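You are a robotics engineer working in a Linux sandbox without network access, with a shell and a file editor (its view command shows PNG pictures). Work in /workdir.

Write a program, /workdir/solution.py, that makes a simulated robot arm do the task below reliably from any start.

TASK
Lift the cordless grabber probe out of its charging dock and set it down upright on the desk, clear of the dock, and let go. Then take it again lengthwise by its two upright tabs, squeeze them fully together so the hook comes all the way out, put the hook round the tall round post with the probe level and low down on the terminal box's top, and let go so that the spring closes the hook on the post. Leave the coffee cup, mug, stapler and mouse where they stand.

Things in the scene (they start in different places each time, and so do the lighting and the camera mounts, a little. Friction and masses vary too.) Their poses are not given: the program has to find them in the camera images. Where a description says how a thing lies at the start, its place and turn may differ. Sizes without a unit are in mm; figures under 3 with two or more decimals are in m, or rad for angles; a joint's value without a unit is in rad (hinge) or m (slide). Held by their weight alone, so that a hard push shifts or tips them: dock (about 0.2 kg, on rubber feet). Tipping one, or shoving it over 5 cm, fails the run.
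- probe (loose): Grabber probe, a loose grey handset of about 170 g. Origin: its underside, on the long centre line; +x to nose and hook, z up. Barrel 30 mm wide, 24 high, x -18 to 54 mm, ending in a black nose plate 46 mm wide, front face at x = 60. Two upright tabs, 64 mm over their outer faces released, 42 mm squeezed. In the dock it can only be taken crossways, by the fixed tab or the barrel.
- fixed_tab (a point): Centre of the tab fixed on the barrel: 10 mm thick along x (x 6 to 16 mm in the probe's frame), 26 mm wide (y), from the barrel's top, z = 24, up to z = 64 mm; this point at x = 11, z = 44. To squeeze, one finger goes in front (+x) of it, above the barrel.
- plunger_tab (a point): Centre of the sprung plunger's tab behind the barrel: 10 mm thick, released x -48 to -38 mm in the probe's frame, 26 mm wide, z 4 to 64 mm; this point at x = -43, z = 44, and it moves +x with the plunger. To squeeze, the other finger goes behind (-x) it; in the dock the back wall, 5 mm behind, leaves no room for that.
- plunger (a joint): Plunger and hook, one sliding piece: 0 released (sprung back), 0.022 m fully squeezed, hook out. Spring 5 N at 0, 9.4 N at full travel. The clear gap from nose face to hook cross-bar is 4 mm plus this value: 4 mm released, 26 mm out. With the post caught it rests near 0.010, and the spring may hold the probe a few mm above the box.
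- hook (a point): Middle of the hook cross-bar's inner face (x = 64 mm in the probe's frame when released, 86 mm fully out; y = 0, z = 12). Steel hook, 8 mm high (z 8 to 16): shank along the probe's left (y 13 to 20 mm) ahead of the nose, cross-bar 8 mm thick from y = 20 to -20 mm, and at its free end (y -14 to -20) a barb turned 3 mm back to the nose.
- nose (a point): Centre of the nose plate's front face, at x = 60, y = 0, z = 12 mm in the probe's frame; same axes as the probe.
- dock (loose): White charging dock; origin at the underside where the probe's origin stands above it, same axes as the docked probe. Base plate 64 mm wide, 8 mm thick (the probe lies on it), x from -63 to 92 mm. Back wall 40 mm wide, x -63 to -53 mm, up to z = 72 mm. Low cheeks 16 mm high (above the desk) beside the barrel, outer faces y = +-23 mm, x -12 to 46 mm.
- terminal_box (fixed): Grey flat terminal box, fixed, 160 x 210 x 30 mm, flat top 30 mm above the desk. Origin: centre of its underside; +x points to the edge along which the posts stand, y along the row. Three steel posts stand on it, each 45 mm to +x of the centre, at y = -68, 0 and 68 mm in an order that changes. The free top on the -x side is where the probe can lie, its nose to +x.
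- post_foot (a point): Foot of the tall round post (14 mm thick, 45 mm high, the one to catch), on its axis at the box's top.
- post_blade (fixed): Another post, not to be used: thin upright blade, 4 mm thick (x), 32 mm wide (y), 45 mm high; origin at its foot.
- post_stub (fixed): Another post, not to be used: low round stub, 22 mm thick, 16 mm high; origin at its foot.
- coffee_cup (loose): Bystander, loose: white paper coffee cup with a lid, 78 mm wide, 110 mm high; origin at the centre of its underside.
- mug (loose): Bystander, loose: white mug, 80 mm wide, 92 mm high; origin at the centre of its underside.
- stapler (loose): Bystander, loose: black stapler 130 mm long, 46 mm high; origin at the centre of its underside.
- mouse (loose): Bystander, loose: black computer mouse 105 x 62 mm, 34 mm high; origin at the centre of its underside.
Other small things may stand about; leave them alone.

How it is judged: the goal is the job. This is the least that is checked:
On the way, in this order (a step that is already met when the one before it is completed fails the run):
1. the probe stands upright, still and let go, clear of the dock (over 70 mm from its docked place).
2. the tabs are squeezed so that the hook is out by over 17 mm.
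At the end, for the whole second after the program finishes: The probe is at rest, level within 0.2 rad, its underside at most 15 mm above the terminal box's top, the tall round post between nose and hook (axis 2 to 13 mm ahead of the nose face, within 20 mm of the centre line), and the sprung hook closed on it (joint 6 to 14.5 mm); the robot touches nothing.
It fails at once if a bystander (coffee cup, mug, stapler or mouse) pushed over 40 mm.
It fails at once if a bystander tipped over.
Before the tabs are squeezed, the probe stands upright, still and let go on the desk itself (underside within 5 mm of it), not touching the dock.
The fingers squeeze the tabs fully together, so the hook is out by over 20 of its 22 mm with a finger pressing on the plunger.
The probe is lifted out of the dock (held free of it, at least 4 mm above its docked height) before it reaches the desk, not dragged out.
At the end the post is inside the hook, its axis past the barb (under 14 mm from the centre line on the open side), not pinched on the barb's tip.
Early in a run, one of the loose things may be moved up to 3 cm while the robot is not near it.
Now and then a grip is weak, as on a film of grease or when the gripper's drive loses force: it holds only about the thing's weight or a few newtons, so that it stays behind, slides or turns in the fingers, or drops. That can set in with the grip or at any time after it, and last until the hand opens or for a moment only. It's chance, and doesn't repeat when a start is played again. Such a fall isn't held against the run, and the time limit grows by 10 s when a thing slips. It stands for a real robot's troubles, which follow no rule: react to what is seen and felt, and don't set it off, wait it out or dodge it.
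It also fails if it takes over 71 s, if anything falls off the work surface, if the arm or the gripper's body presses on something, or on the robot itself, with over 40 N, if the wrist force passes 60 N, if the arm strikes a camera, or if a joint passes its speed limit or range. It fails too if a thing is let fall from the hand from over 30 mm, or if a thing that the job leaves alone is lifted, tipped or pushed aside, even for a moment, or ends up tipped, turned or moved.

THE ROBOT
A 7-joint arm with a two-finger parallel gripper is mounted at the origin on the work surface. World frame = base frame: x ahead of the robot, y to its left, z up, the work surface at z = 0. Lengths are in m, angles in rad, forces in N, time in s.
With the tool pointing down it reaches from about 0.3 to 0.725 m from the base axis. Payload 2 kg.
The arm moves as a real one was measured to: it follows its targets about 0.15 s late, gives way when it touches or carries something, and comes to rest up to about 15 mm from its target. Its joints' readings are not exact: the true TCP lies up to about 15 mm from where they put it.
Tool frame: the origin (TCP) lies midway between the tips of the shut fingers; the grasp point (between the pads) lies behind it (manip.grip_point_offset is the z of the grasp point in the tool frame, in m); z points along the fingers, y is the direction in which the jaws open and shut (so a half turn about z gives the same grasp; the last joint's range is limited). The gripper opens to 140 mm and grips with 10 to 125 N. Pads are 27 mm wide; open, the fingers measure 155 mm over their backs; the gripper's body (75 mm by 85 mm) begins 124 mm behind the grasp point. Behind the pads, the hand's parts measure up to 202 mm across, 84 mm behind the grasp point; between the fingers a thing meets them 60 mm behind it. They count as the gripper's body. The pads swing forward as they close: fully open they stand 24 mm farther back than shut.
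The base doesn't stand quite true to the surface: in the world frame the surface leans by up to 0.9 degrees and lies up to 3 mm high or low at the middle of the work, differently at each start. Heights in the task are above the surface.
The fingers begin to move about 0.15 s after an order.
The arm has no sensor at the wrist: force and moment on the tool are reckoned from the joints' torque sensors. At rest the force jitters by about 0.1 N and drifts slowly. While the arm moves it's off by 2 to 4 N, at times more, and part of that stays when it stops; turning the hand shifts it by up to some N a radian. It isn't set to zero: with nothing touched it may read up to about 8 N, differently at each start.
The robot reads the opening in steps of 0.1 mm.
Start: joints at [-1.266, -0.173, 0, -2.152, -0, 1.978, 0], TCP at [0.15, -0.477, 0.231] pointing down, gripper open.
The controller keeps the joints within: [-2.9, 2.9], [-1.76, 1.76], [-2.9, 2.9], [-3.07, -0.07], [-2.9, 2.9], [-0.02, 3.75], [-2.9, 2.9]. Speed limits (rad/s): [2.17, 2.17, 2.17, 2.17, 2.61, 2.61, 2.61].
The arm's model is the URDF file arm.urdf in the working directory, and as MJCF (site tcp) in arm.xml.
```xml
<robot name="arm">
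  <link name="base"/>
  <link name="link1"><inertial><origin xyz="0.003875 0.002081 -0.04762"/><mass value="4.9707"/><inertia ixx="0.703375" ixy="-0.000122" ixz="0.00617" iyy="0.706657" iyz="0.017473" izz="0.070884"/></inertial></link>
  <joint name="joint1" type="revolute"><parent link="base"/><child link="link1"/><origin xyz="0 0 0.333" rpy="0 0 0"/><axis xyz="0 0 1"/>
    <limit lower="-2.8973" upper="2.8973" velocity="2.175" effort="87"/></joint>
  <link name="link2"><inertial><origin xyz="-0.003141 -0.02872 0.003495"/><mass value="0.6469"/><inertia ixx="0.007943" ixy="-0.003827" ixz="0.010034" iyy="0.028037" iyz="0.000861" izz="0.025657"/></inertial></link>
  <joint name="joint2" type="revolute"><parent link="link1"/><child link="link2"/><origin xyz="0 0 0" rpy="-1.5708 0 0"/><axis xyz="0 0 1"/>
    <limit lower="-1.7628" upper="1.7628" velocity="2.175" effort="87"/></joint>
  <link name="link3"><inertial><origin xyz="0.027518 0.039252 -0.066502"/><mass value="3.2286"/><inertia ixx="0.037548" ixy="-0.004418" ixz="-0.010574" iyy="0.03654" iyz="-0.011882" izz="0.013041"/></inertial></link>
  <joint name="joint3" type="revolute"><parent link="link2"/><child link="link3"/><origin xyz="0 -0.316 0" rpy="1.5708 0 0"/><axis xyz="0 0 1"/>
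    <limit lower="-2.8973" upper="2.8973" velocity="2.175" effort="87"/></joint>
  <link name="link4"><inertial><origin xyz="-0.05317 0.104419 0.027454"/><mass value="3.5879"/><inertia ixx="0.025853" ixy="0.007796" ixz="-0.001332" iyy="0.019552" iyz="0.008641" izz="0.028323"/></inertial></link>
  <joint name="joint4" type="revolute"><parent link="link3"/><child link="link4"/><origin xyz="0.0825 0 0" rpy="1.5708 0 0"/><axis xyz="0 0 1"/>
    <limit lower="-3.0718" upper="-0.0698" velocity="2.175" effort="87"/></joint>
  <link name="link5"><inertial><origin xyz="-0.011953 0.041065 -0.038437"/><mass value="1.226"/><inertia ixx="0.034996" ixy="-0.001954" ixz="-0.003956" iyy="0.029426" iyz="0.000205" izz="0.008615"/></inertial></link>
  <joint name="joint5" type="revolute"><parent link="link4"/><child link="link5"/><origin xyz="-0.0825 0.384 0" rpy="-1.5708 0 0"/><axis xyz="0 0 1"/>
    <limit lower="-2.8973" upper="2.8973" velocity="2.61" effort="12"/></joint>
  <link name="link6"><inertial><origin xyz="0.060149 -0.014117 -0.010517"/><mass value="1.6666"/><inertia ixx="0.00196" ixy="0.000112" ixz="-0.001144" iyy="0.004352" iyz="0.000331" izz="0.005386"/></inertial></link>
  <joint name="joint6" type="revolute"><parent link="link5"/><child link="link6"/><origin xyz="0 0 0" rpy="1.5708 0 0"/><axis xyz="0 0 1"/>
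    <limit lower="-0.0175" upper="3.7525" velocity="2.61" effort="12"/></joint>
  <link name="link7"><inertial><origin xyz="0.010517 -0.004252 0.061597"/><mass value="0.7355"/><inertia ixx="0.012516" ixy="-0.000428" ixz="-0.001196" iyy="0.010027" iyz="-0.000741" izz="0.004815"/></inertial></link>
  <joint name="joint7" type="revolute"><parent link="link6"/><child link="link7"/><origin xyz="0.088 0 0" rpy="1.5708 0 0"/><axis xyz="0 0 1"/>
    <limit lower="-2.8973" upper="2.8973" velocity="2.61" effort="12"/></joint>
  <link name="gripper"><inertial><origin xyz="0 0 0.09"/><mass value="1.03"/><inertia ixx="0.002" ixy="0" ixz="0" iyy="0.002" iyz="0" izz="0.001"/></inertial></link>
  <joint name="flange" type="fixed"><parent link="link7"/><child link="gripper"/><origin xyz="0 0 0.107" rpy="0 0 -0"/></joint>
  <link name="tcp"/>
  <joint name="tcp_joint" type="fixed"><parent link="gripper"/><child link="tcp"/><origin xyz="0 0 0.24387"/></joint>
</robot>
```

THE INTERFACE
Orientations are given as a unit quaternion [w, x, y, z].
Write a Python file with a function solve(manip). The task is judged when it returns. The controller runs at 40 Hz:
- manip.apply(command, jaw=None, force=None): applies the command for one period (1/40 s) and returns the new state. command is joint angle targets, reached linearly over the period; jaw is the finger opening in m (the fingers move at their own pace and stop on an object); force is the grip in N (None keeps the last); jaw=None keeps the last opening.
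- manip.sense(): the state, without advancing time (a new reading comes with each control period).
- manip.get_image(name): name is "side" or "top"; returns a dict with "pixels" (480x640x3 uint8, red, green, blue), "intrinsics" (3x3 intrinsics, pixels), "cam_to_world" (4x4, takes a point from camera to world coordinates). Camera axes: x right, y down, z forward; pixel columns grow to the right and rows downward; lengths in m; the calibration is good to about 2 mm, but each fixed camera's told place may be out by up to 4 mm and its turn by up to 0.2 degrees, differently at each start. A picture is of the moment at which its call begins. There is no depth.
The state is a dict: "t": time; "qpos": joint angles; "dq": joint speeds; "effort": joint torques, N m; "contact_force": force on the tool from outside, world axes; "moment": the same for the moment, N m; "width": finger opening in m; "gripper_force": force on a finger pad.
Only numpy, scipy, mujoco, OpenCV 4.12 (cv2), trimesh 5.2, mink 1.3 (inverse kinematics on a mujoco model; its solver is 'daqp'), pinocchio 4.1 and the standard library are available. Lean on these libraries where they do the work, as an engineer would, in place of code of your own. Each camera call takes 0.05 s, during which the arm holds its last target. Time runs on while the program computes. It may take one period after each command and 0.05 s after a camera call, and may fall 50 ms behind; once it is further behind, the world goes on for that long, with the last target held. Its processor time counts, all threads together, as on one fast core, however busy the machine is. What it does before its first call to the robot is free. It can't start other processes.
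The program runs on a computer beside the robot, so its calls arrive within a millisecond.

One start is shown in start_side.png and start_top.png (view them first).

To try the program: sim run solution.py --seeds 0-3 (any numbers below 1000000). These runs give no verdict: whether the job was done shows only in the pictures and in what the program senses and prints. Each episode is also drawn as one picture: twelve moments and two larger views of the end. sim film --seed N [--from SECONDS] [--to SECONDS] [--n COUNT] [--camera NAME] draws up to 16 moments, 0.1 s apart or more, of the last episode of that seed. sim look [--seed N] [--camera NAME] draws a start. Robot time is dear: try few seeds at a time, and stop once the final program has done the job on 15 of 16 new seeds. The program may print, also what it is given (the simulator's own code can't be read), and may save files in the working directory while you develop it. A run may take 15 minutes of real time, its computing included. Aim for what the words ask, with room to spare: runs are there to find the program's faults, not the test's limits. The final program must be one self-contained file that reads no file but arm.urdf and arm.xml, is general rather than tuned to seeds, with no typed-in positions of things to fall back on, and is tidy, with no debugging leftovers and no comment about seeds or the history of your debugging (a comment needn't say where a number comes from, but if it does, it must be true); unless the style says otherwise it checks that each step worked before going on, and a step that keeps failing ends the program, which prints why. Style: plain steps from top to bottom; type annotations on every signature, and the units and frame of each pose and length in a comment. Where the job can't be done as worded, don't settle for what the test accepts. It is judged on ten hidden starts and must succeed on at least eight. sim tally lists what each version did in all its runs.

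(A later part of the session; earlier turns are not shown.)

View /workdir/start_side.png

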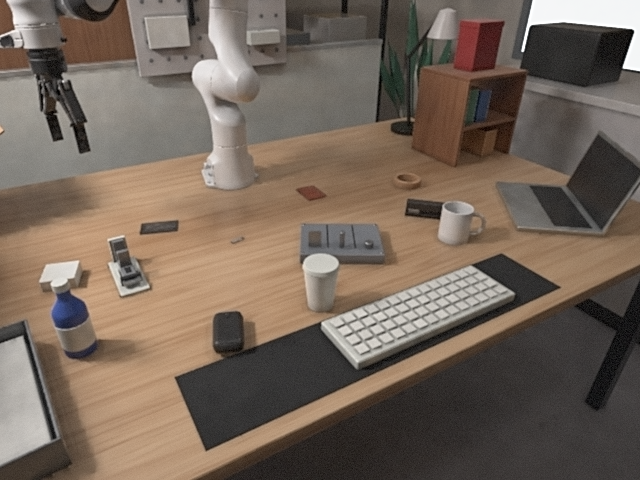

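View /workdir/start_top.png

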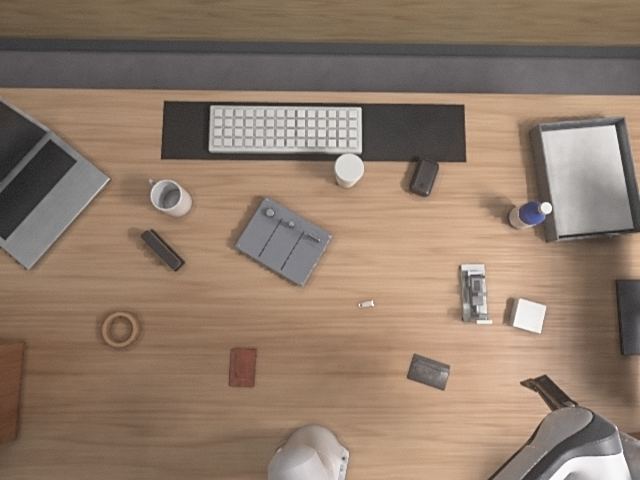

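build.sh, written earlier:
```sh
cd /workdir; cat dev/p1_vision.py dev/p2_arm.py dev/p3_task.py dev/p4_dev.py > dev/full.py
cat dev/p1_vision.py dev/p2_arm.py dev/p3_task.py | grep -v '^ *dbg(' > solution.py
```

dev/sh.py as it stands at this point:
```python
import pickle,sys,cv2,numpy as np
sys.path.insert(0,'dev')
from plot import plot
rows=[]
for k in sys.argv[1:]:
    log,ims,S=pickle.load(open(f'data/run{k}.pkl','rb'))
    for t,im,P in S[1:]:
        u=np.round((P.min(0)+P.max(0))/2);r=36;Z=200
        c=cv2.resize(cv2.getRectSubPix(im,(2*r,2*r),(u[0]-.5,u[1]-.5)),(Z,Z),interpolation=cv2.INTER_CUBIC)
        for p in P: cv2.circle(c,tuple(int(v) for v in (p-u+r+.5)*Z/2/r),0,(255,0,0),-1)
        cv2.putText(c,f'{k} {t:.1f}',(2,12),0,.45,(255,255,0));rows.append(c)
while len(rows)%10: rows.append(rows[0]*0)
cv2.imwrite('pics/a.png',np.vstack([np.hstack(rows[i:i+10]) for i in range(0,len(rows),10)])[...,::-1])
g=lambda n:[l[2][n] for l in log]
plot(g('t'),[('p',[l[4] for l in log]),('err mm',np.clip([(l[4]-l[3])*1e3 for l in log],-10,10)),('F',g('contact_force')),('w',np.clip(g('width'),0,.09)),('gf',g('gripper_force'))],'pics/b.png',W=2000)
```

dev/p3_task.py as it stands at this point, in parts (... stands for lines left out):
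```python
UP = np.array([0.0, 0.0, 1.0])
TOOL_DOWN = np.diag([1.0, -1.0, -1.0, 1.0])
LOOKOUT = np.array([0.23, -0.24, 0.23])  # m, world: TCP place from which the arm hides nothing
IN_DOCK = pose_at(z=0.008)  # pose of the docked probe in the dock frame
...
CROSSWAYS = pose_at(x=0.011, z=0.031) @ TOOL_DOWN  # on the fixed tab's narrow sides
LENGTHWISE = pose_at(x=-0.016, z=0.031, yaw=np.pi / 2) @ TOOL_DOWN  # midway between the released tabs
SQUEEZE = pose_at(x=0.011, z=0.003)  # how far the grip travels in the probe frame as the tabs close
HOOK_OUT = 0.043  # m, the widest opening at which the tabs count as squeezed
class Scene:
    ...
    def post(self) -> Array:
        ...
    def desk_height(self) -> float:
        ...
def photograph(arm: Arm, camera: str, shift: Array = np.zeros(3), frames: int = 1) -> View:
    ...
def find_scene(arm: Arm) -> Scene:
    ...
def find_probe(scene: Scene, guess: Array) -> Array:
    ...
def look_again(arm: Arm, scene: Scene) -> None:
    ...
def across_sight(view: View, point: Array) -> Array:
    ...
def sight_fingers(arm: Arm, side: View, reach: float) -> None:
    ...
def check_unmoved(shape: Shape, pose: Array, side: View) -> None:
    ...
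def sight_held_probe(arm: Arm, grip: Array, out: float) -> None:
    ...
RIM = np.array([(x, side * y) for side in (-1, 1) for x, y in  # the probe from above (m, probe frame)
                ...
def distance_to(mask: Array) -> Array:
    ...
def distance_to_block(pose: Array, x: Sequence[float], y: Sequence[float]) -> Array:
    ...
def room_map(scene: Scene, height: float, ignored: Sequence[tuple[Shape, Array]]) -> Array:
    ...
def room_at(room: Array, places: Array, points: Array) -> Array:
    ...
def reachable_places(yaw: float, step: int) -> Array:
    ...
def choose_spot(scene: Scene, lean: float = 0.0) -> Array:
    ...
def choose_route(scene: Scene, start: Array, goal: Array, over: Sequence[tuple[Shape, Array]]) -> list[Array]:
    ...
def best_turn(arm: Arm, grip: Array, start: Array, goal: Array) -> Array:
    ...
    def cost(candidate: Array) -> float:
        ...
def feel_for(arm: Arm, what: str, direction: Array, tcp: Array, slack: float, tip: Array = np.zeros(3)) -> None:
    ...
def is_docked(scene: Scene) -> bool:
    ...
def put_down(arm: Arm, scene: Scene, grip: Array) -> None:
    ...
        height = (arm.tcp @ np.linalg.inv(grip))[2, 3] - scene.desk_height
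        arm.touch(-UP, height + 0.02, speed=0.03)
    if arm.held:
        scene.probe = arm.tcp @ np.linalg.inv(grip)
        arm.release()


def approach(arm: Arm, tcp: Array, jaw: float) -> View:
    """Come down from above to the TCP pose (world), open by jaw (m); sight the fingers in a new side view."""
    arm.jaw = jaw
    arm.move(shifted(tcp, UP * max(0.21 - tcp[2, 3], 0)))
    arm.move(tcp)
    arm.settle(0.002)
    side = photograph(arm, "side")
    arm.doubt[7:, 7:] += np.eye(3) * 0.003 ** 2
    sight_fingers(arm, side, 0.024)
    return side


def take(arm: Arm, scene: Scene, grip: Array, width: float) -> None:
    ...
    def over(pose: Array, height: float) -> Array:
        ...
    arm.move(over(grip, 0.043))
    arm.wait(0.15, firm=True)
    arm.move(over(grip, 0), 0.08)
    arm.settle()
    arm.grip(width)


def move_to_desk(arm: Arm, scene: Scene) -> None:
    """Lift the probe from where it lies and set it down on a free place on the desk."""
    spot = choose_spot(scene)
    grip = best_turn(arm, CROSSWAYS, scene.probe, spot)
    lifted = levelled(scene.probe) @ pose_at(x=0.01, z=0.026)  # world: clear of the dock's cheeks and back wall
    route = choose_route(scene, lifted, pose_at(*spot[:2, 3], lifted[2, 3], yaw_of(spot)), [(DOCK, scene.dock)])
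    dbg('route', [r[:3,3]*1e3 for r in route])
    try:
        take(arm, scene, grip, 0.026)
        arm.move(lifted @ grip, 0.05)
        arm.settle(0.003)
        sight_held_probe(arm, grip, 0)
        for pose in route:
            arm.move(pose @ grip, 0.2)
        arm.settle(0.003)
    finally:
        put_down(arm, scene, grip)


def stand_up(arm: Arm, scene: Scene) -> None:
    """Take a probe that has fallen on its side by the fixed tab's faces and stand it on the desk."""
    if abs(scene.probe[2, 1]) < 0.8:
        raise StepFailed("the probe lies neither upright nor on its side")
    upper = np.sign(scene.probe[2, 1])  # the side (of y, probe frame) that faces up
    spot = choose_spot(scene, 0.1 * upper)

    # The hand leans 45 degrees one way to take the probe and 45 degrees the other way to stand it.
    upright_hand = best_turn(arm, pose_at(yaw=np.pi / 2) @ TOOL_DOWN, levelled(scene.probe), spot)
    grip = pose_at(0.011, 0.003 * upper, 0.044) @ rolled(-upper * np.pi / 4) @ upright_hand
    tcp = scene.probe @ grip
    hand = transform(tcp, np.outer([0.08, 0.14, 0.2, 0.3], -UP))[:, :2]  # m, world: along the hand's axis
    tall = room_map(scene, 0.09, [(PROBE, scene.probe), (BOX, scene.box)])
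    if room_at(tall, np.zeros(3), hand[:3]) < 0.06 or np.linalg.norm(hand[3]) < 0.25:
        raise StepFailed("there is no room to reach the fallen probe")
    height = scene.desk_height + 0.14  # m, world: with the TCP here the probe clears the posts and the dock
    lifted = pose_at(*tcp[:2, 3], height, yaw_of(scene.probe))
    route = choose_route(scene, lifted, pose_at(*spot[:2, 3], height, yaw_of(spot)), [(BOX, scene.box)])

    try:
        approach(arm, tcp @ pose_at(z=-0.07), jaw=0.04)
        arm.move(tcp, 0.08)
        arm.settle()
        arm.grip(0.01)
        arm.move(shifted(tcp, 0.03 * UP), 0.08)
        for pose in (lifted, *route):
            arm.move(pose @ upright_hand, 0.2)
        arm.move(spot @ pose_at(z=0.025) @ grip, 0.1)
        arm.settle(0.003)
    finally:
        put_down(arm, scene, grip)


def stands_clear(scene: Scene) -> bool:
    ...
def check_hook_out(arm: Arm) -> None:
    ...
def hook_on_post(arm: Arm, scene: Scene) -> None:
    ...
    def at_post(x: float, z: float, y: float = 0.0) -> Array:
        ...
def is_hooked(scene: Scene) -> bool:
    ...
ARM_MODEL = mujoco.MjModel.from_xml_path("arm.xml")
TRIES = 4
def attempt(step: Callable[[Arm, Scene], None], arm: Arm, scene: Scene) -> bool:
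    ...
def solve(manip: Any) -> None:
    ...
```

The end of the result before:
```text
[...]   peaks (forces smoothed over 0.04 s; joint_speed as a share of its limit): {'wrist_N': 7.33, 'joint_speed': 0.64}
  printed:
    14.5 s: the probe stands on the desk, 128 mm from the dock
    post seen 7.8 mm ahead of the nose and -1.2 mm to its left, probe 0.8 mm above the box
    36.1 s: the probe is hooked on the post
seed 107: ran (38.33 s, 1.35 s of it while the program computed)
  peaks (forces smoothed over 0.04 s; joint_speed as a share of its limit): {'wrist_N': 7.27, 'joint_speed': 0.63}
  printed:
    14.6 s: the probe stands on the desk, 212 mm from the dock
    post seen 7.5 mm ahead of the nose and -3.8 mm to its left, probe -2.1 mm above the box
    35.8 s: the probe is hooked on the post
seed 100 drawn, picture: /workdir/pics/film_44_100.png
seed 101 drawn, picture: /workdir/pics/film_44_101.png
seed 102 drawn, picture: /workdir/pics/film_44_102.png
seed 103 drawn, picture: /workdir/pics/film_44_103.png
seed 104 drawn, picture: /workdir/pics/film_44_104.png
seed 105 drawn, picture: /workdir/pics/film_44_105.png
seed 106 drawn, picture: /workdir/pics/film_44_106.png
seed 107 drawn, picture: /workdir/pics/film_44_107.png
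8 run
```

```bash
cd /workdir; sim film --seed 104 --from 2.6 --to 7 --n 12 --camera side
```

```bash
cd /workdir; sim run dev/full.py --seeds 104-104 | head -22
```

```text
picture: /workdir/pics/part_1_104.png
```

```text
seed 104: ran (33.32 s, 0.33 s of it while the program computed)
  peaks (forces smoothed over 0.04 s; joint_speed as a share of its limit): {'wrist_N': 12.81, 'joint_speed': 0.64}
  printed:
    [0.0] fingers 0.54 [4.9, -0.7]
    [0.0] route [[510.0, -330.0, 35.62], [460.0, -240.0, 35.62]]
    [2.8] fingers 0.56 [5.06, 11.28]
    [2.8] unmoved 0.5 0.51 [-0.74, 0.13, 0.0]
    [3.9] feel the fixed tab True 11.5
    6.6 s: poor grip, 20.0 mm with 0 N
    8.4 s: poor grip, 20.0 mm with 0 N
    9.1 s, move_to_desk: the fingers get no firm grip
    [11.9] find_probe [0.3, 0.4, 0.03] [0.44, 0.52, -1.17]
    [11.9] route [[510.0, -330.0, 35.62], [460.0, -240.0, 35.62]]
    [14.6] fingers 0.49 [0.88, 5.41]
    [14.6] unmoved 0.51 0.51 [-1.1, -0.71, 0.0]
    [16.6] feel the fixed tab False -16.45
    16.6 s, move_to_desk: the fixed tab was not felt where it should be
    [19.4] find_probe [0.3, 0.4, 0.03] [-0.2, -0.01, -1.07]
    [19.4] route [[510.0, -330.0, 35.62], [460.0, -240.0, 35.62]]
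    [22.2] fingers 0.54 [10.04, 12.59]
    [22.2] unmoved 0.5 0.5 [-0.73, -0.62, 0.0]
    [23.2] feel the fixed tab True 15.55
```

```bash
cd /workdir; f=$(ls -t data/run*.pkl | head -1); k=${f:8:5}; echo $k; sed -i 's/%10/%6/; s/i+10\]/i+6]/; s/len(rows),10)/len(rows),6)/; s/Z=200/Z=320/' dev/sh.py; python3 dev/sh.py $k
```

View /workdir/pics/a.png

View /workdir/pics/part_1_104.png

```text
31462
```

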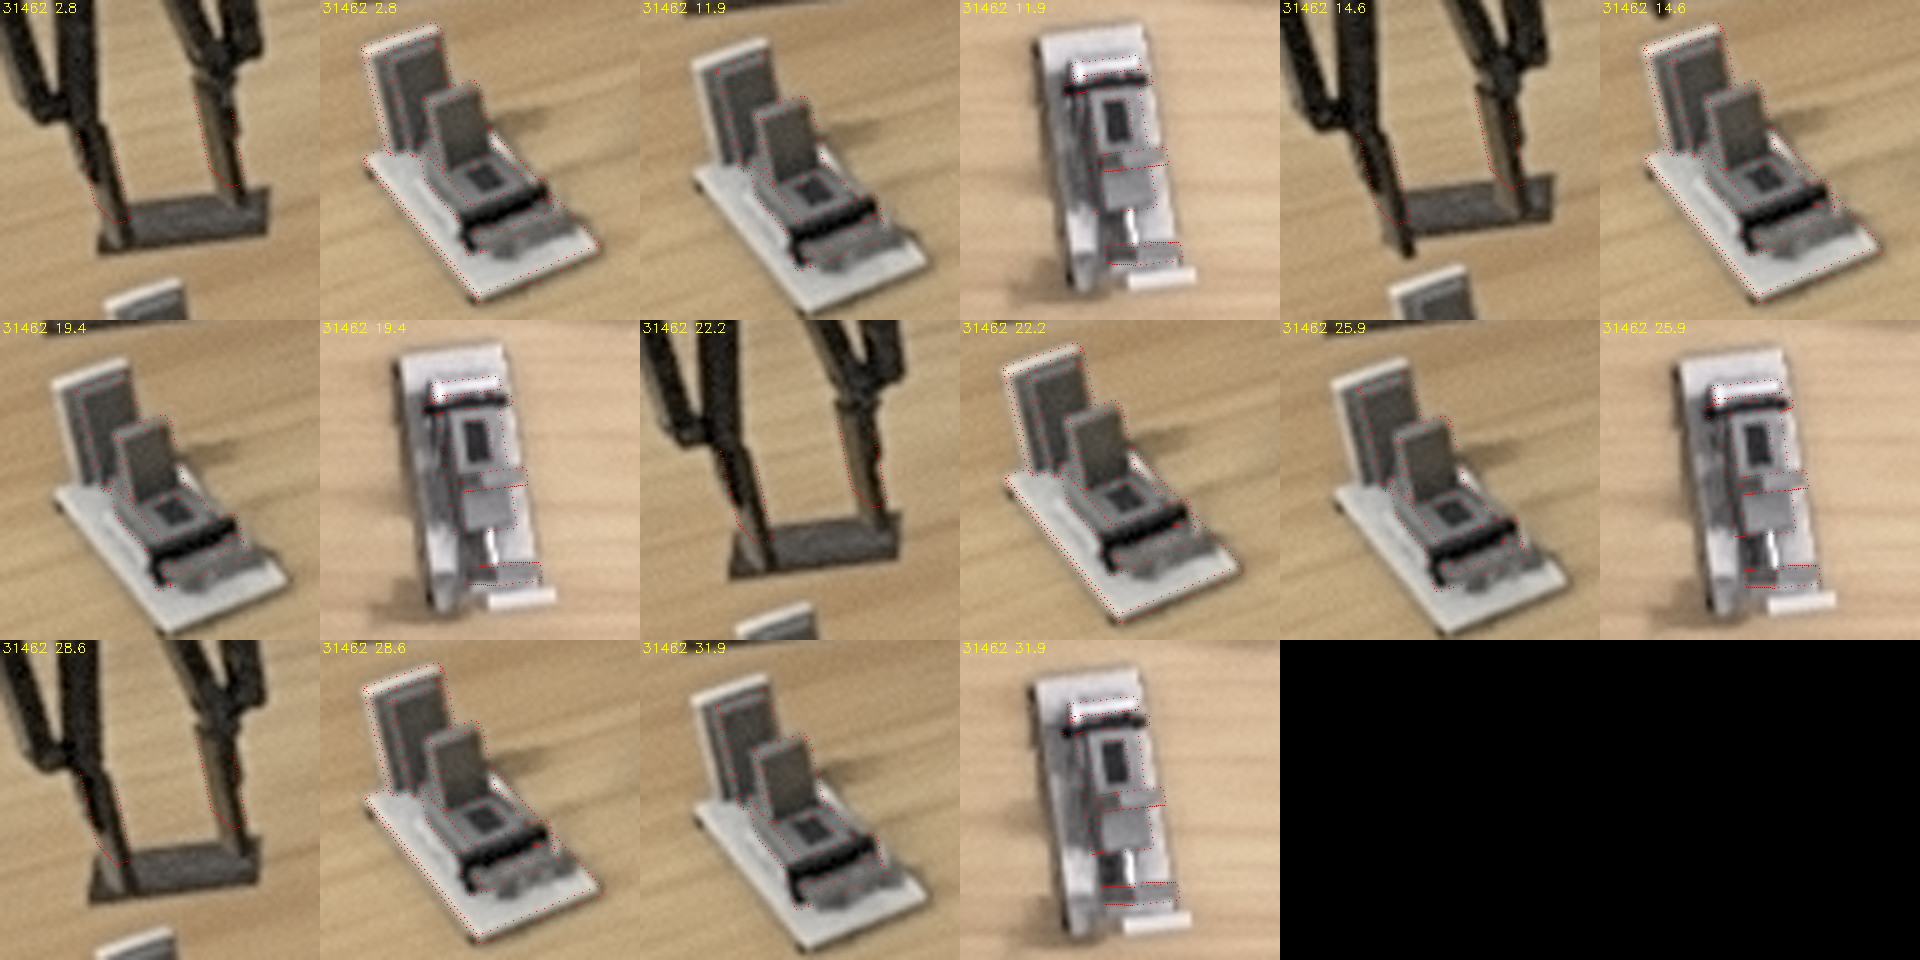

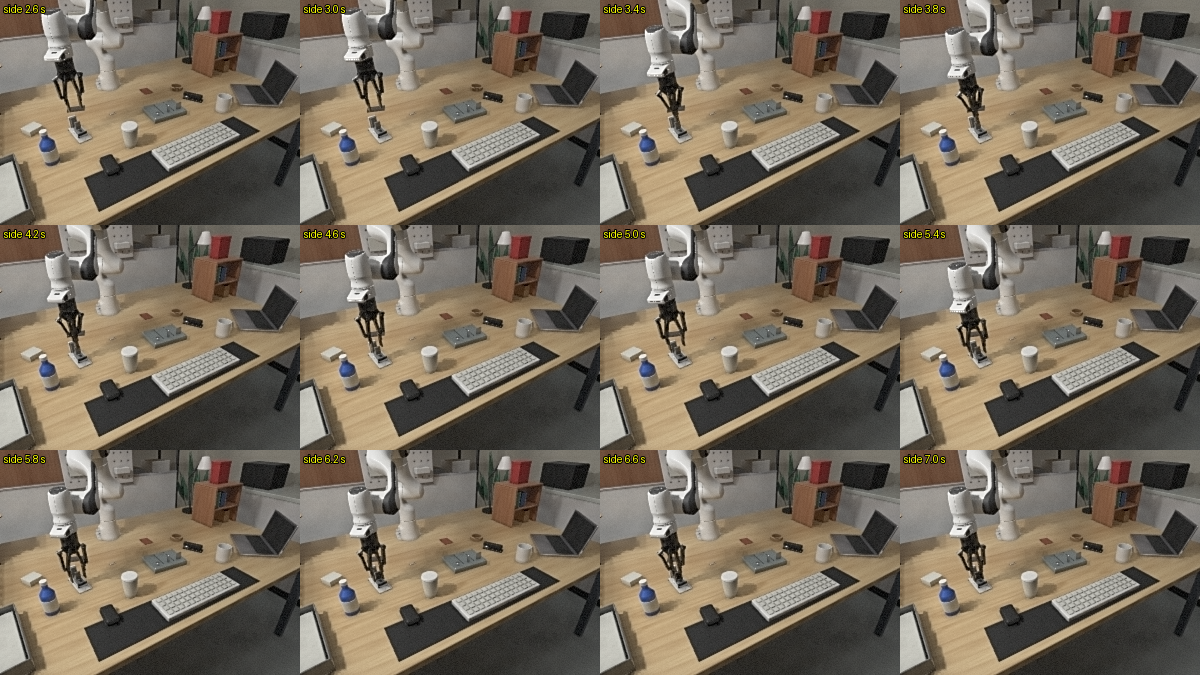

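```bash
cd /workdir; python3 - <<'E'
def sub(s,a,b):
    assert a in s, a
    return s.replace(a,b)
s=open('dev/p3_task.py').read()
a=s.index("def approach(");b=s.index("def move_to_desk")
s=s[:a]+'''def approach(arm: Arm, scene: Scene, lowest: Array, jaw: float) -> View:
    """Sight the fingers, open by jaw (m), at or above the lowest TCP pose (world); the side view taken there."""
    # Fingertips are lost against dark things, so stop where the side camera sees plain wood behind them.
    rises = np.linspace(0, 0.09, 10)  # m
    round_tips = np.mgrid[-0.02:0.02:5j, -0.045:0.045:19j, -0.015:0.015:7j].reshape(3, -1).T  # m, tool frame
    wood = [sample(scene.side.wood, scene.side.project(transform(lowest, round_tips) + rise * UP)).mean()
            for rise in rises]
    hover = shifted(lowest, UP * rises[np.argmax(wood - 0.3 * rises)])
    dbg('wood', np.array(wood), hover[2, 3] - lowest[2, 3])

    arm.jaw = jaw
    arm.move(shifted(hover, UP * max(0.21 - hover[2, 3], 0)))
    arm.move(hover)
    arm.settle(0.002)
    side = photograph(arm, "side")
    arm.doubt[7:, 7:] += np.eye(3) * 0.003 ** 2
    sight_fingers(arm, side, 0.024)
    return side


def take(arm: Arm, scene: Scene, grip: Array, width: float) -> None:
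    """Come down on the probe and grip it at the grip (probe frame), where it ends up width (m) wide."""
    on_tab = grip.copy()  # probe frame: shut fingertips on top of the fixed tab
    on_tab[:3, 3] = 0.011, 0, 0.064

    def over(pose: Array, height: float) -> Array:
        """A TCP pose in the probe frame raised by height (m) and taken to the world frame."""
        return scene.probe @ pose_at(z=height) @ pose

    side = approach(arm, scene, over(on_tab, 0.06), jaw=0.05)
    check_unmoved(*((DOCKED, scene.dock) if is_docked(scene) else (PROBE, scene.probe)), side)
    try:
        # One camera cannot tell how far away the fingers are; touching the tab's top settles that.
        arm.jaw = 0.0
        arm.move(over(on_tab, 0.016))
        feel_for(arm, "the fixed tab", -scene.probe[:3, 2], over(on_tab, 0), 0.014)

        arm.move(over(on_tab, 0.01))
        arm.jaw = 0.06 if width < 0.03 else 0.086
        arm.move(over(grip, 0.043))
        arm.wait(0.15, firm=True)
        arm.move(over(grip, 0), 0.08)
        arm.settle()
        arm.grip(width)
    except StepFailed:
        arm.forget_corrections()  # a miss means they may be wrong
        raise


'''+s[b:]
s=sub(s,'''        approach(arm, tcp @ pose_at(z=-0.07), jaw=0.04)
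''','''        approach(arm, scene, tcp @ pose_at(z=-0.07), jaw=0.04)
        arm.move(tcp @ pose_at(z=-0.06))
''')
open('dev/p3_task.py','w').write(s)
E
sh dev/build.sh; for s in 104 3; do sim run dev/full.py --seeds $s-$s | grep -v route; done
```

```text
seed 104: ran (37.41 s, 0.28 s of it while the program computed)
  peaks (forces smoothed over 0.04 s; joint_speed as a share of its limit): {'wrist_N': 6.8, 'joint_speed': 0.63}
  printed:
    [0.0] fingers 0.54 [4.9, -0.7]
    [0.0] wood [0.67, 0.64, 0.71, 0.85, 0.96, 1.0, 1.0, 1.0, 1.0, 1.0] 0.05
    [2.7] fingers 0.6 [5.14, -0.14]
    [2.7] unmoved 0.5 0.5 [-0.74, 0.13, 0.0]
    [4.3] feel the fixed tab True 3.16
    [7.5] held 0.3 0.3 1.1 [-0.77, -1.53]
    [14.2] find_probe [0.41, 0.04, 0.02] [-2.39, -0.86, -1.0]
    14.2 s: the probe stands on the desk, 117 mm from the dock
    [14.2] wood [0.98, 1.0, 1.0, 1.0, 1.0, 1.0, 0.99, 0.97, 0.91, 0.82] 0.01
    [16.3] fingers 0.61 [1.32, 1.3]
    [16.3] unmoved 0.42 0.42 [-0.2, -0.15, 0.0]
    [17.8] feel the fixed tab True 1.56
    [21.6] held 0.45 0.46 1.68 [0.84, -0.18]
    [25.4] feel the post True -1.77
    [26.6] feel the box's top True 0.71
    [27.9] held 0.4 0.41 6.65 [-0.8, -0.31]
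    [31.2] feel the post in the hook True -1.1
    [32.4] feel the box's top beside the post True 0.01
    [33.4] pressed 54.1
    [36.0] find_probe [0.3, 0.04, 0.35] [-0.78, -1.28, -0.93]
    post seen 6.4 mm ahead of the nose and 0.5 mm to its left, probe -0.9 mm above the box
    36.0 s: the probe is hooked on the post
    rec 31462 [ 3.62  0.08  3.85 -0.16  0.6  -2.72 -0.   -7.21  7.97 -2.89]
seed 104 drawn, picture: /workdir/pics/film_46_104.png
1 run
seed 3: ran (37.83 s, 0.26 s of it while the program computed)
  peaks (forces smoothed over 0.04 s; joint_speed as a share of its limit): {'wrist_N': 11.78, 'joint_speed': 0.62}
  printed:
    [0.0] fingers 0.55 [8.37, -7.82]
    [0.0] wood [0.94, 0.98, 1.0, 1.0, 1.0, 1.0, 1.0, 1.0, 1.0, 1.0] 0.02
    [3.1] fingers 0.6 [6.01, -1.83]
    [3.1] unmoved 0.5 0.5 [-0.38, 0.01, 0.0]
    [4.7] feel the fixed tab True -0.24
    [7.9] held 0.38 0.38 15.98 [-0.79, -0.73]
    [15.7] find_probe [0.39, 0.09, 0.02] [-2.45, -2.68, 1.57]
    15.7 s: the probe stands on the desk, 252 mm from the dock
    [15.7] wood [1.0, 1.0, 1.0, 1.0, 1.0, 1.0, 0.99, 0.99, 0.99, 1.0] 0.0
    [18.1] fingers 0.61 [-0.52, 1.97]
    [18.1] unmoved 0.38 0.38 [-0.64, 0.37, 0.0]
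    [19.5] feel the fixed tab True 1.55
    [23.3] held 0.43 0.43 0.86 [1.67, 0.04]
    [25.8] feel the post True 4.14
    [27.0] feel the box's top True 0.54
    [28.2] held 0.42 0.42 0.95 [-1.24, 1.48]
    [31.6] feel the post in the hook True -2.29
    [32.7] feel the box's top beside the post True 1.04
    [33.7] pressed 54.1
    [36.4] find_probe [0.25, 0.09, 0.31] [-3.12, -1.35, -0.46]
    post seen 9.8 mm ahead of the nose and -2.6 mm to its left, probe 0.1 mm above the box
    36.4 s: the probe is hooked on the post
    rec 65199 [ 4.84  3.61  5.07 -1.69  0.98 -2.23  0.    3.49  8.14 -4.43]
seed 3 drawn, picture: /workdir/pics/film_47_3.png
1 run
```

```bash
cd /workdir; sim run solution.py --seeds 200-207 | grep -v drawn
```

```text
seed 200: ran (38.82 s, 1.27 s of it while the program computed)
  peaks (forces smoothed over 0.04 s; joint_speed as a share of its limit): {'wrist_N': 8.62, 'joint_speed': 0.64}
  printed:
    15.3 s: the probe stands on the desk, 387 mm from the dock
    post seen 8.5 mm ahead of the nose and -4.6 mm to its left, probe -0.8 mm above the box
    36.4 s: the probe is hooked on the post
seed 201: ran (37.73 s, 1.27 s of it while the program computed)
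  peaks (forces smoothed over 0.04 s; joint_speed as a share of its limit): {'wrist_N': 7.97, 'joint_speed': 0.63}
  printed:
    14.2 s: the probe stands on the desk, 116 mm from the dock
    post seen 7.2 mm ahead of the nose and 0.8 mm to its left, probe -0.1 mm above the box
    35.2 s: the probe is hooked on the post
seed 202: ran (37.59 s, 0.22 s of it while the program computed)
  peaks (forces smoothed over 0.04 s; joint_speed as a share of its limit): {'wrist_N': 8.4, 'joint_speed': 0.63}
  printed:
    14.9 s: the probe stands on the desk, 190 mm from the dock
    post seen 8.1 mm ahead of the nose and -0.1 mm to its left, probe -1.3 mm above the box
    36.2 s: the probe is hooked on the post
seed 203: ran (50.24 s, 1.92 s of it while the program computed)
  peaks (forces smoothed over 0.04 s; joint_speed as a share of its limit): {'wrist_N': 8.71, 'joint_speed': 0.62}
  printed:
    9.0 s, move_to_desk: the probe slipped out of the fingers
    26.6 s: the probe stands on the desk, 135 mm from the dock
    post seen 6.7 mm ahead of the nose and -0.0 mm to its left, probe 0.2 mm above the box
    47.8 s: the probe is hooked on the post
seed 204: ran (37.7 s, 0.17 s of it while the program computed)
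  peaks (forces smoothed over 0.04 s; joint_speed as a share of its limit): {'wrist_N': 11.01, 'joint_speed': 0.66}
  printed:
    14.8 s: the probe stands on the desk, 273 mm from the dock
    post seen 6.6 mm ahead of the nose and -1.3 mm to its left, probe -1.5 mm above the box
    36.3 s: the probe is hooked on the post
seed 205: ran (37.72 s, 0.14 s of it while the program computed)
  peaks (forces smoothed over 0.04 s; joint_speed as a share of its limit): {'wrist_N': 7.5, 'joint_speed': 0.63}
  printed:
    14.4 s: the probe stands on the desk, 153 mm from the dock
    post seen 7.2 mm ahead of the nose and 1.9 mm to its left, probe 0.3 mm above the box
    36.3 s: the probe is hooked on the post
seed 206: ran (37.5 s, 1.32 s of it while the program computed)
  peaks (forces smoothed over 0.04 s; joint_speed as a share of its limit): {'wrist_N': 7.09, 'joint_speed': 0.63}
  printed:
    14.7 s: the probe stands on the desk, 197 mm from the dock
    post seen 8.6 mm ahead of the nose and -1.0 mm to its left, probe 0.1 mm above the box
    35.0 s: the probe is hooked on the post
seed 207: ran (37.18 s, 1.25 s of it while the program computed)
  peaks (forces smoothed over 0.04 s; joint_speed as a share of its limit): {'wrist_N': 7.36, 'joint_speed': 0.64}
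  printed:
    14.0 s: the probe stands on the desk, 151 mm from the dock
    post seen 7.2 mm ahead of the nose and -2.0 mm to its left, probe -1.7 mm above the box
    34.7 s: the probe is hooked on the post
8 run
```

```bash
cd /workdir; sim run solution.py --seeds 208-215 | grep -v drawn; sim film --seed 203 --from 7.4 --to 9.6 --n 12 --camera side; sim tally solution.py
```

```text
seed 208: ran (39.55 s, 0.23 s of it while the program computed)
  peaks (forces smoothed over 0.04 s; joint_speed as a share of its limit): {'wrist_N': 10.15, 'joint_speed': 0.65}
  printed:
    15.8 s: the probe stands on the desk, 526 mm from the dock
    post seen 6.1 mm ahead of the nose and 0.7 mm to its left, probe -0.6 mm above the box
    38.1 s: the probe is hooked on the post
seed 209: ran (38.48 s, 1.36 s of it while the program computed)
  peaks (forces smoothed over 0.04 s; joint_speed as a share of its limit): {'wrist_N': 9.26, 'joint_speed': 0.63}
  printed:
    14.9 s: the probe stands on the desk, 231 mm from the dock
    post seen 6.5 mm ahead of the nose and -0.6 mm to its left, probe 0.6 mm above the box
    36.0 s: the probe is hooked on the post
seed 210: ran (38.9 s, 1.38 s of it while the program computed)
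  peaks (forces smoothed over 0.04 s; joint_speed as a share of its limit): {'wrist_N': 9.68, 'joint_speed': 0.67}
  printed:
    14.4 s: the probe stands on the desk, 141 mm from the dock
    post seen 7.0 mm ahead of the nose and -0.1 mm to its left, probe -0.8 mm above the box
    36.4 s: the probe is hooked on the post
seed 211: ran (37.81 s, 1.43 s of it while the program computed)
  peaks (forces smoothed over 0.04 s; joint_speed as a share of its limit): {'wrist_N': 7.26, 'joint_speed': 0.64}
  printed:
    14.4 s: the probe stands on the desk, 122 mm from the dock
    post seen 8.1 mm ahead of the nose and -0.5 mm to its left, probe -1.7 mm above the box
    35.2 s: the probe is hooked on the post
seed 212: ran (38.14 s, 1.27 s of it while the program computed)
  peaks (forces smoothed over 0.04 s; joint_speed as a share of its limit): {'wrist_N': 7.19, 'joint_speed': 0.63}
  printed:
    14.9 s: the probe stands on the desk, 163 mm from the dock
    post seen 10.2 mm ahead of the nose and -1.8 mm to its left, probe 0.0 mm above the box
    35.7 s: the probe is hooked on the post
seed 213: ran (39.27 s, 1.29 s of it while the program computed)
  peaks (forces smoothed over 0.04 s; joint_speed as a share of its limit): {'wrist_N': 7.01, 'joint_speed': 0.62}
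  printed:
    14.2 s: the probe stands on the desk, 135 mm from the dock
    post seen 5.9 mm ahead of the nose and 1.2 mm to its left, probe 0.6 mm above the box
    36.8 s: the probe is hooked on the post
seed 214: ran (36.87 s, 1.34 s of it while the program computed)
  peaks (forces smoothed over 0.04 s; joint_speed as a share of its limit): {'wrist_N': 11.37, 'joint_speed': 0.62}
  printed:
    14.0 s: the probe stands on the desk, 134 mm from the dock
    post seen 8.9 mm ahead of the nose and -1.3 mm to its left, probe -1.0 mm above the box
    34.4 s: the probe is hooked on the post
seed 215: ran (36.63 s, 0.2 s of it while the program computed)
  peaks (forces smoothed over 0.04 s; joint_speed as a share of its limit): {'wrist_N': 11.78, 'joint_speed': 0.62}
  printed:
    14.3 s: the probe stands on the desk, 210 mm from the dock
    post seen 6.8 mm ahead of the nose and -0.7 mm to its left, probe -0.5 mm above the box
    35.2 s: the probe is hooked on the post
8 run
picture: /workdir/pics/part_2_203.png
versions 1-8: 28 runs
version 9, dev/inj_c.py: 1 runs, on seeds 12; peak wrist force 7 N, highest fall 13 mm, largest shift of a thing to be left alone 0 mm
version 10, dev/inj_d.py: 1 runs, on seeds 13; peak wrist force 12 N, highest fall 7 mm, largest shift of a thing to be left alone 0 mm
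version 11, dev/inj_e.py: 1 runs, on seeds 14; peak wrist force 7 N, highest fall 0 mm, largest shift of a thing to be left alone 0 mm
version 12, dev/inj_c.py: 1 runs, on seeds 12; peak wrist force 7 N, highest fall 9 mm, largest shift of a thing to be left alone 0 mm
version 13, dev/inj_d.py: 1 runs, on seeds 13; peak wrist force 12 N, highest fall 7 mm, largest shift of a thing to be left alone 0 mm
version 14, dev/inj_d.py: 1 runs, on seeds 13; peak wrist force 18 N, highest fall 7 mm, largest shift of a thing to be left alone 0 mm
version 15, dev/inj_f.py: 1 runs, on seeds 15; peak wrist force 6 N, highest fall 20 mm, largest shift of a thing to be left alone 0 mm
version 16, dev/inj_m.py: 1 runs, on seeds 16; peak wrist force 7 N, highest fall 0 mm, largest shift of a thing to be left alone 0 mm
version 17, solution.py: 8 runs, on seeds 100-107; peak wrist force 13 N, highest fall 0 mm, largest shift of a thing to be left alone 0 mm
version 18, dev/full.py: 1 runs, on seeds 104; peak wrist force 13 N, highest fall 0 mm, largest shift of a thing to be left alone 0 mm
version 19, dev/full.py: 2 runs, on seeds 3,104; peak wrist force 12 N, highest fall 0 mm, largest shift of a thing to be left alone 0 mm
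version 20, solution.py as it stands: 16 runs, on seeds 200-215; peak wrist force 12 N, highest fall 0 mm, largest shift of a thing to be left alone 0 mm
```

```bash
cd /workdir; python3 - <<'E'
import cv2,glob,numpy as np
T=[]
for s in range(200,216):
    im=cv2.imread(glob.glob(f'pics/film_*_{s}.png')[0]);c=im[850:970,850:1040]
    c=cv2.resize(c,None,fx=2.6,fy=2.6,interpolation=cv2.INTER_CUBIC);c=np.clip(c*1.35,0,255).astype(np.uint8);cv2.putText(c,str(s),(4,18),0,.6,(0,0,255),2);T.append(c)
cv2.imwrite('pics/a.png',np.vstack([np.hstack(T[i:i+4]) for i in range(0,16,4)]))
import ast
t=ast.parse(open('solution.py').read())
print('unannotated',[n.name for n in ast.walk(t) if isinstance(n,ast.FunctionDef) and (n.returns is None or any(a.annotation is None and a.arg!='self' for a in n.args.args))])
E
grep -n -i -e dbg -e seed -e pickle -e 'open(' solution.py; awk 'length>120' solution.py
```

View /workdir/pics/a.png

View /workdir/pics/part_2_203.png

```text
unannotated []
```

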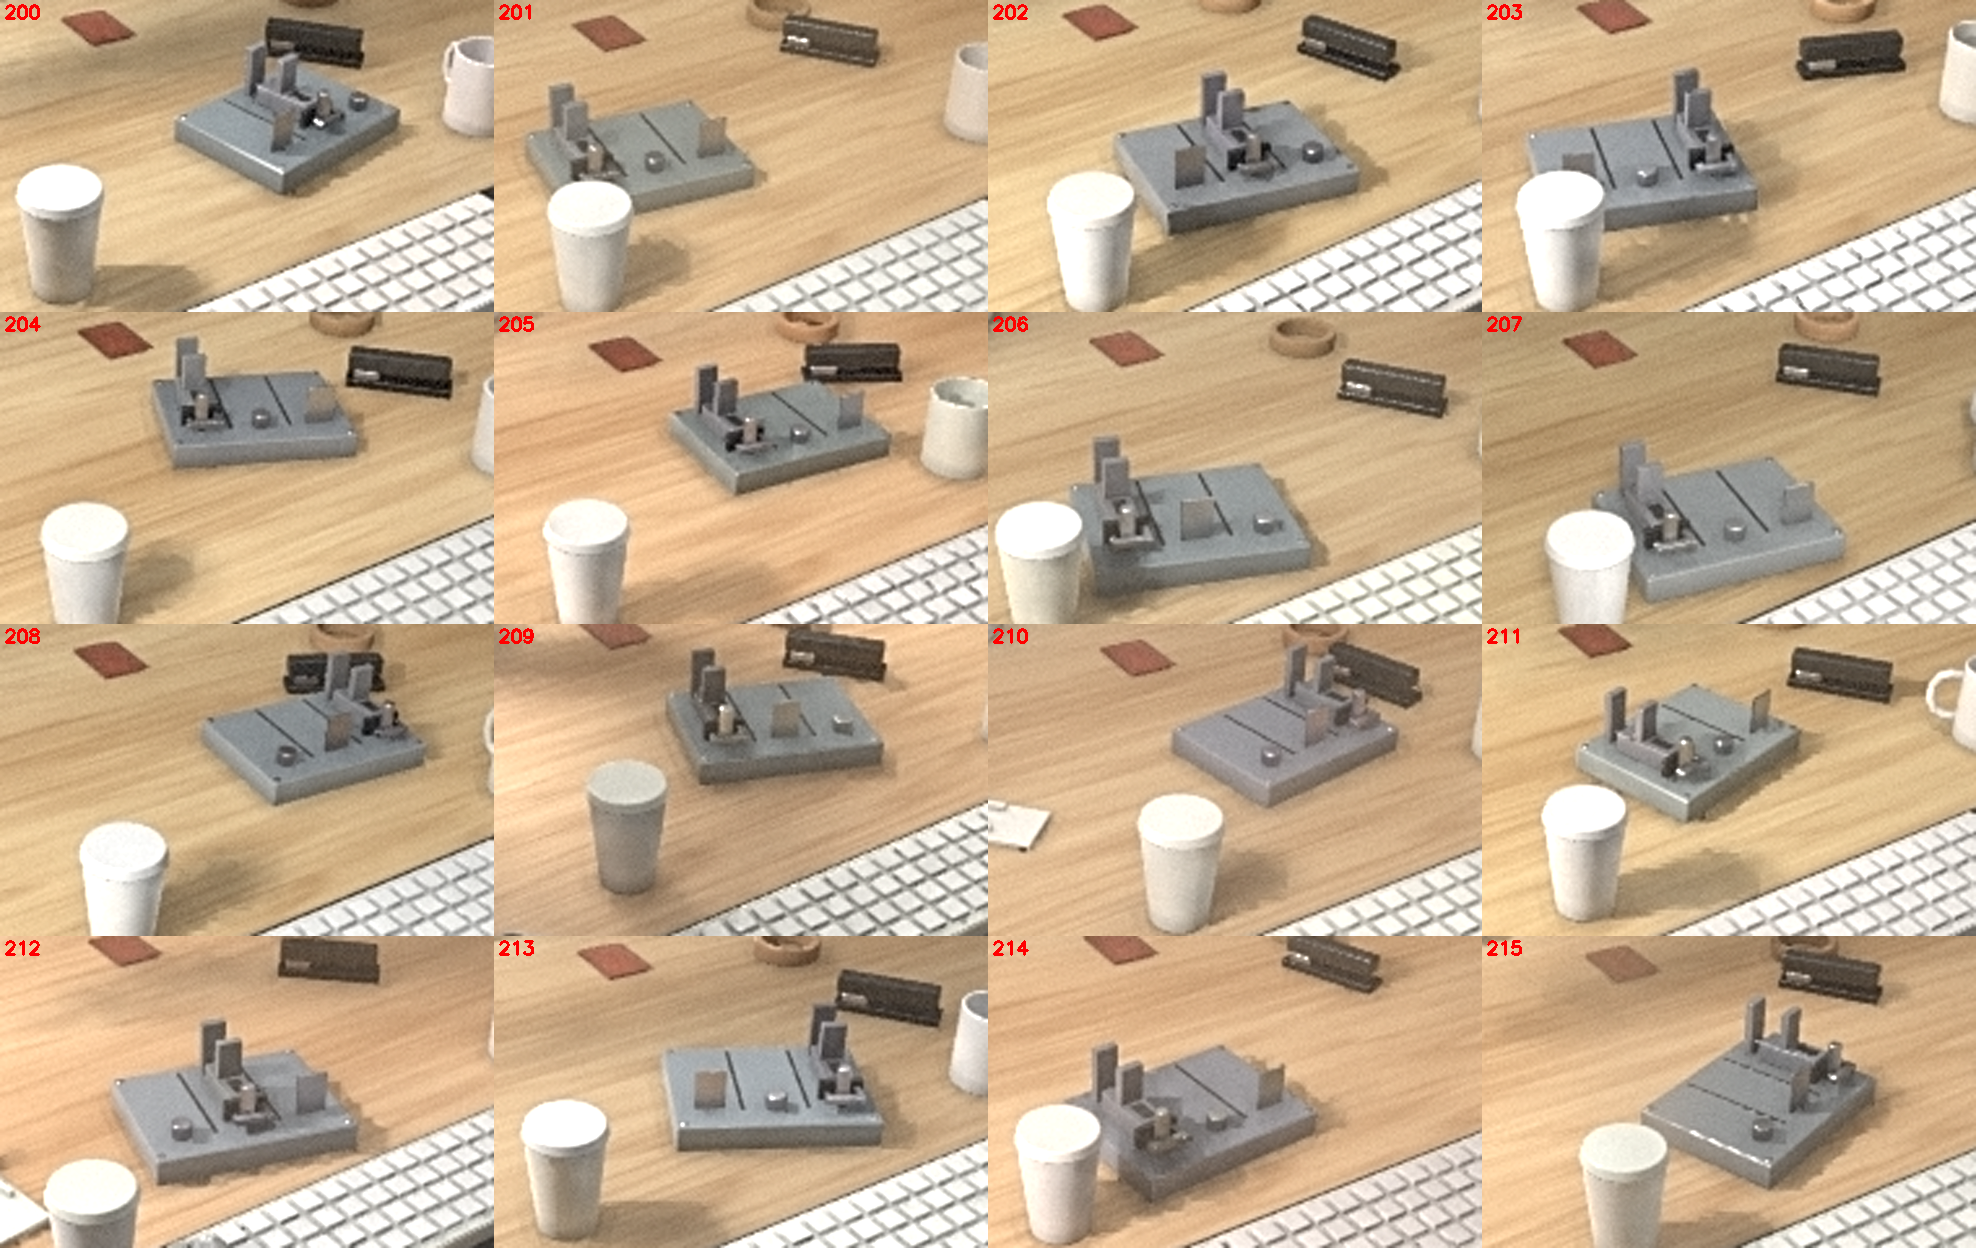

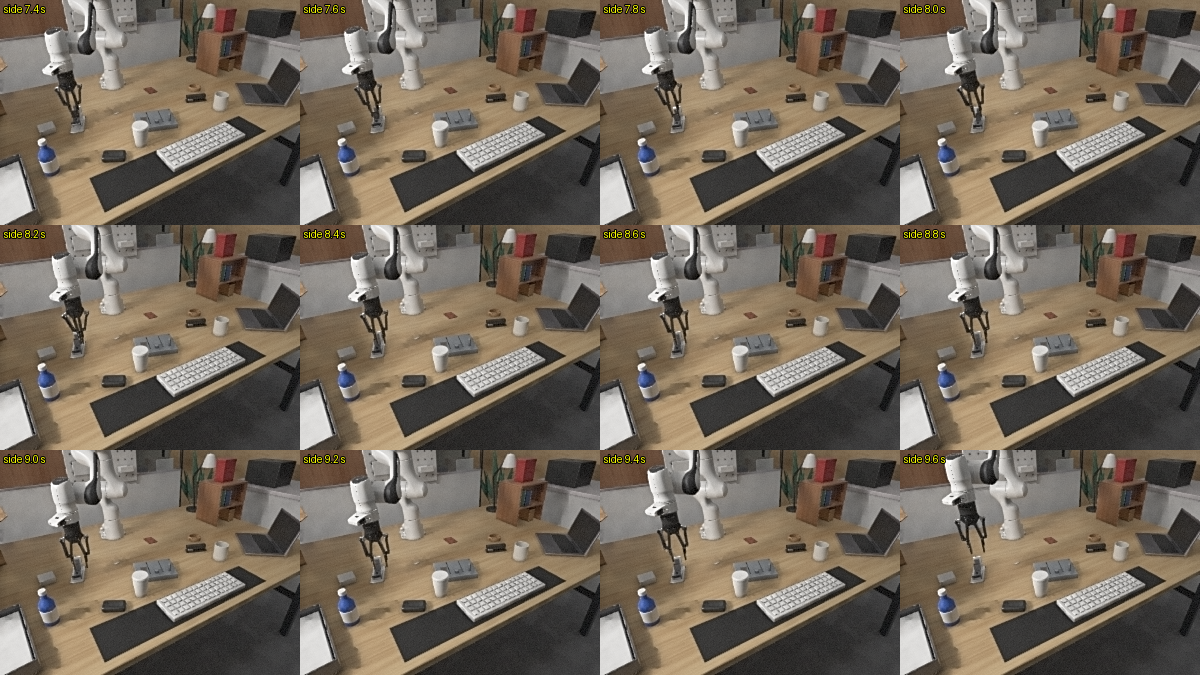

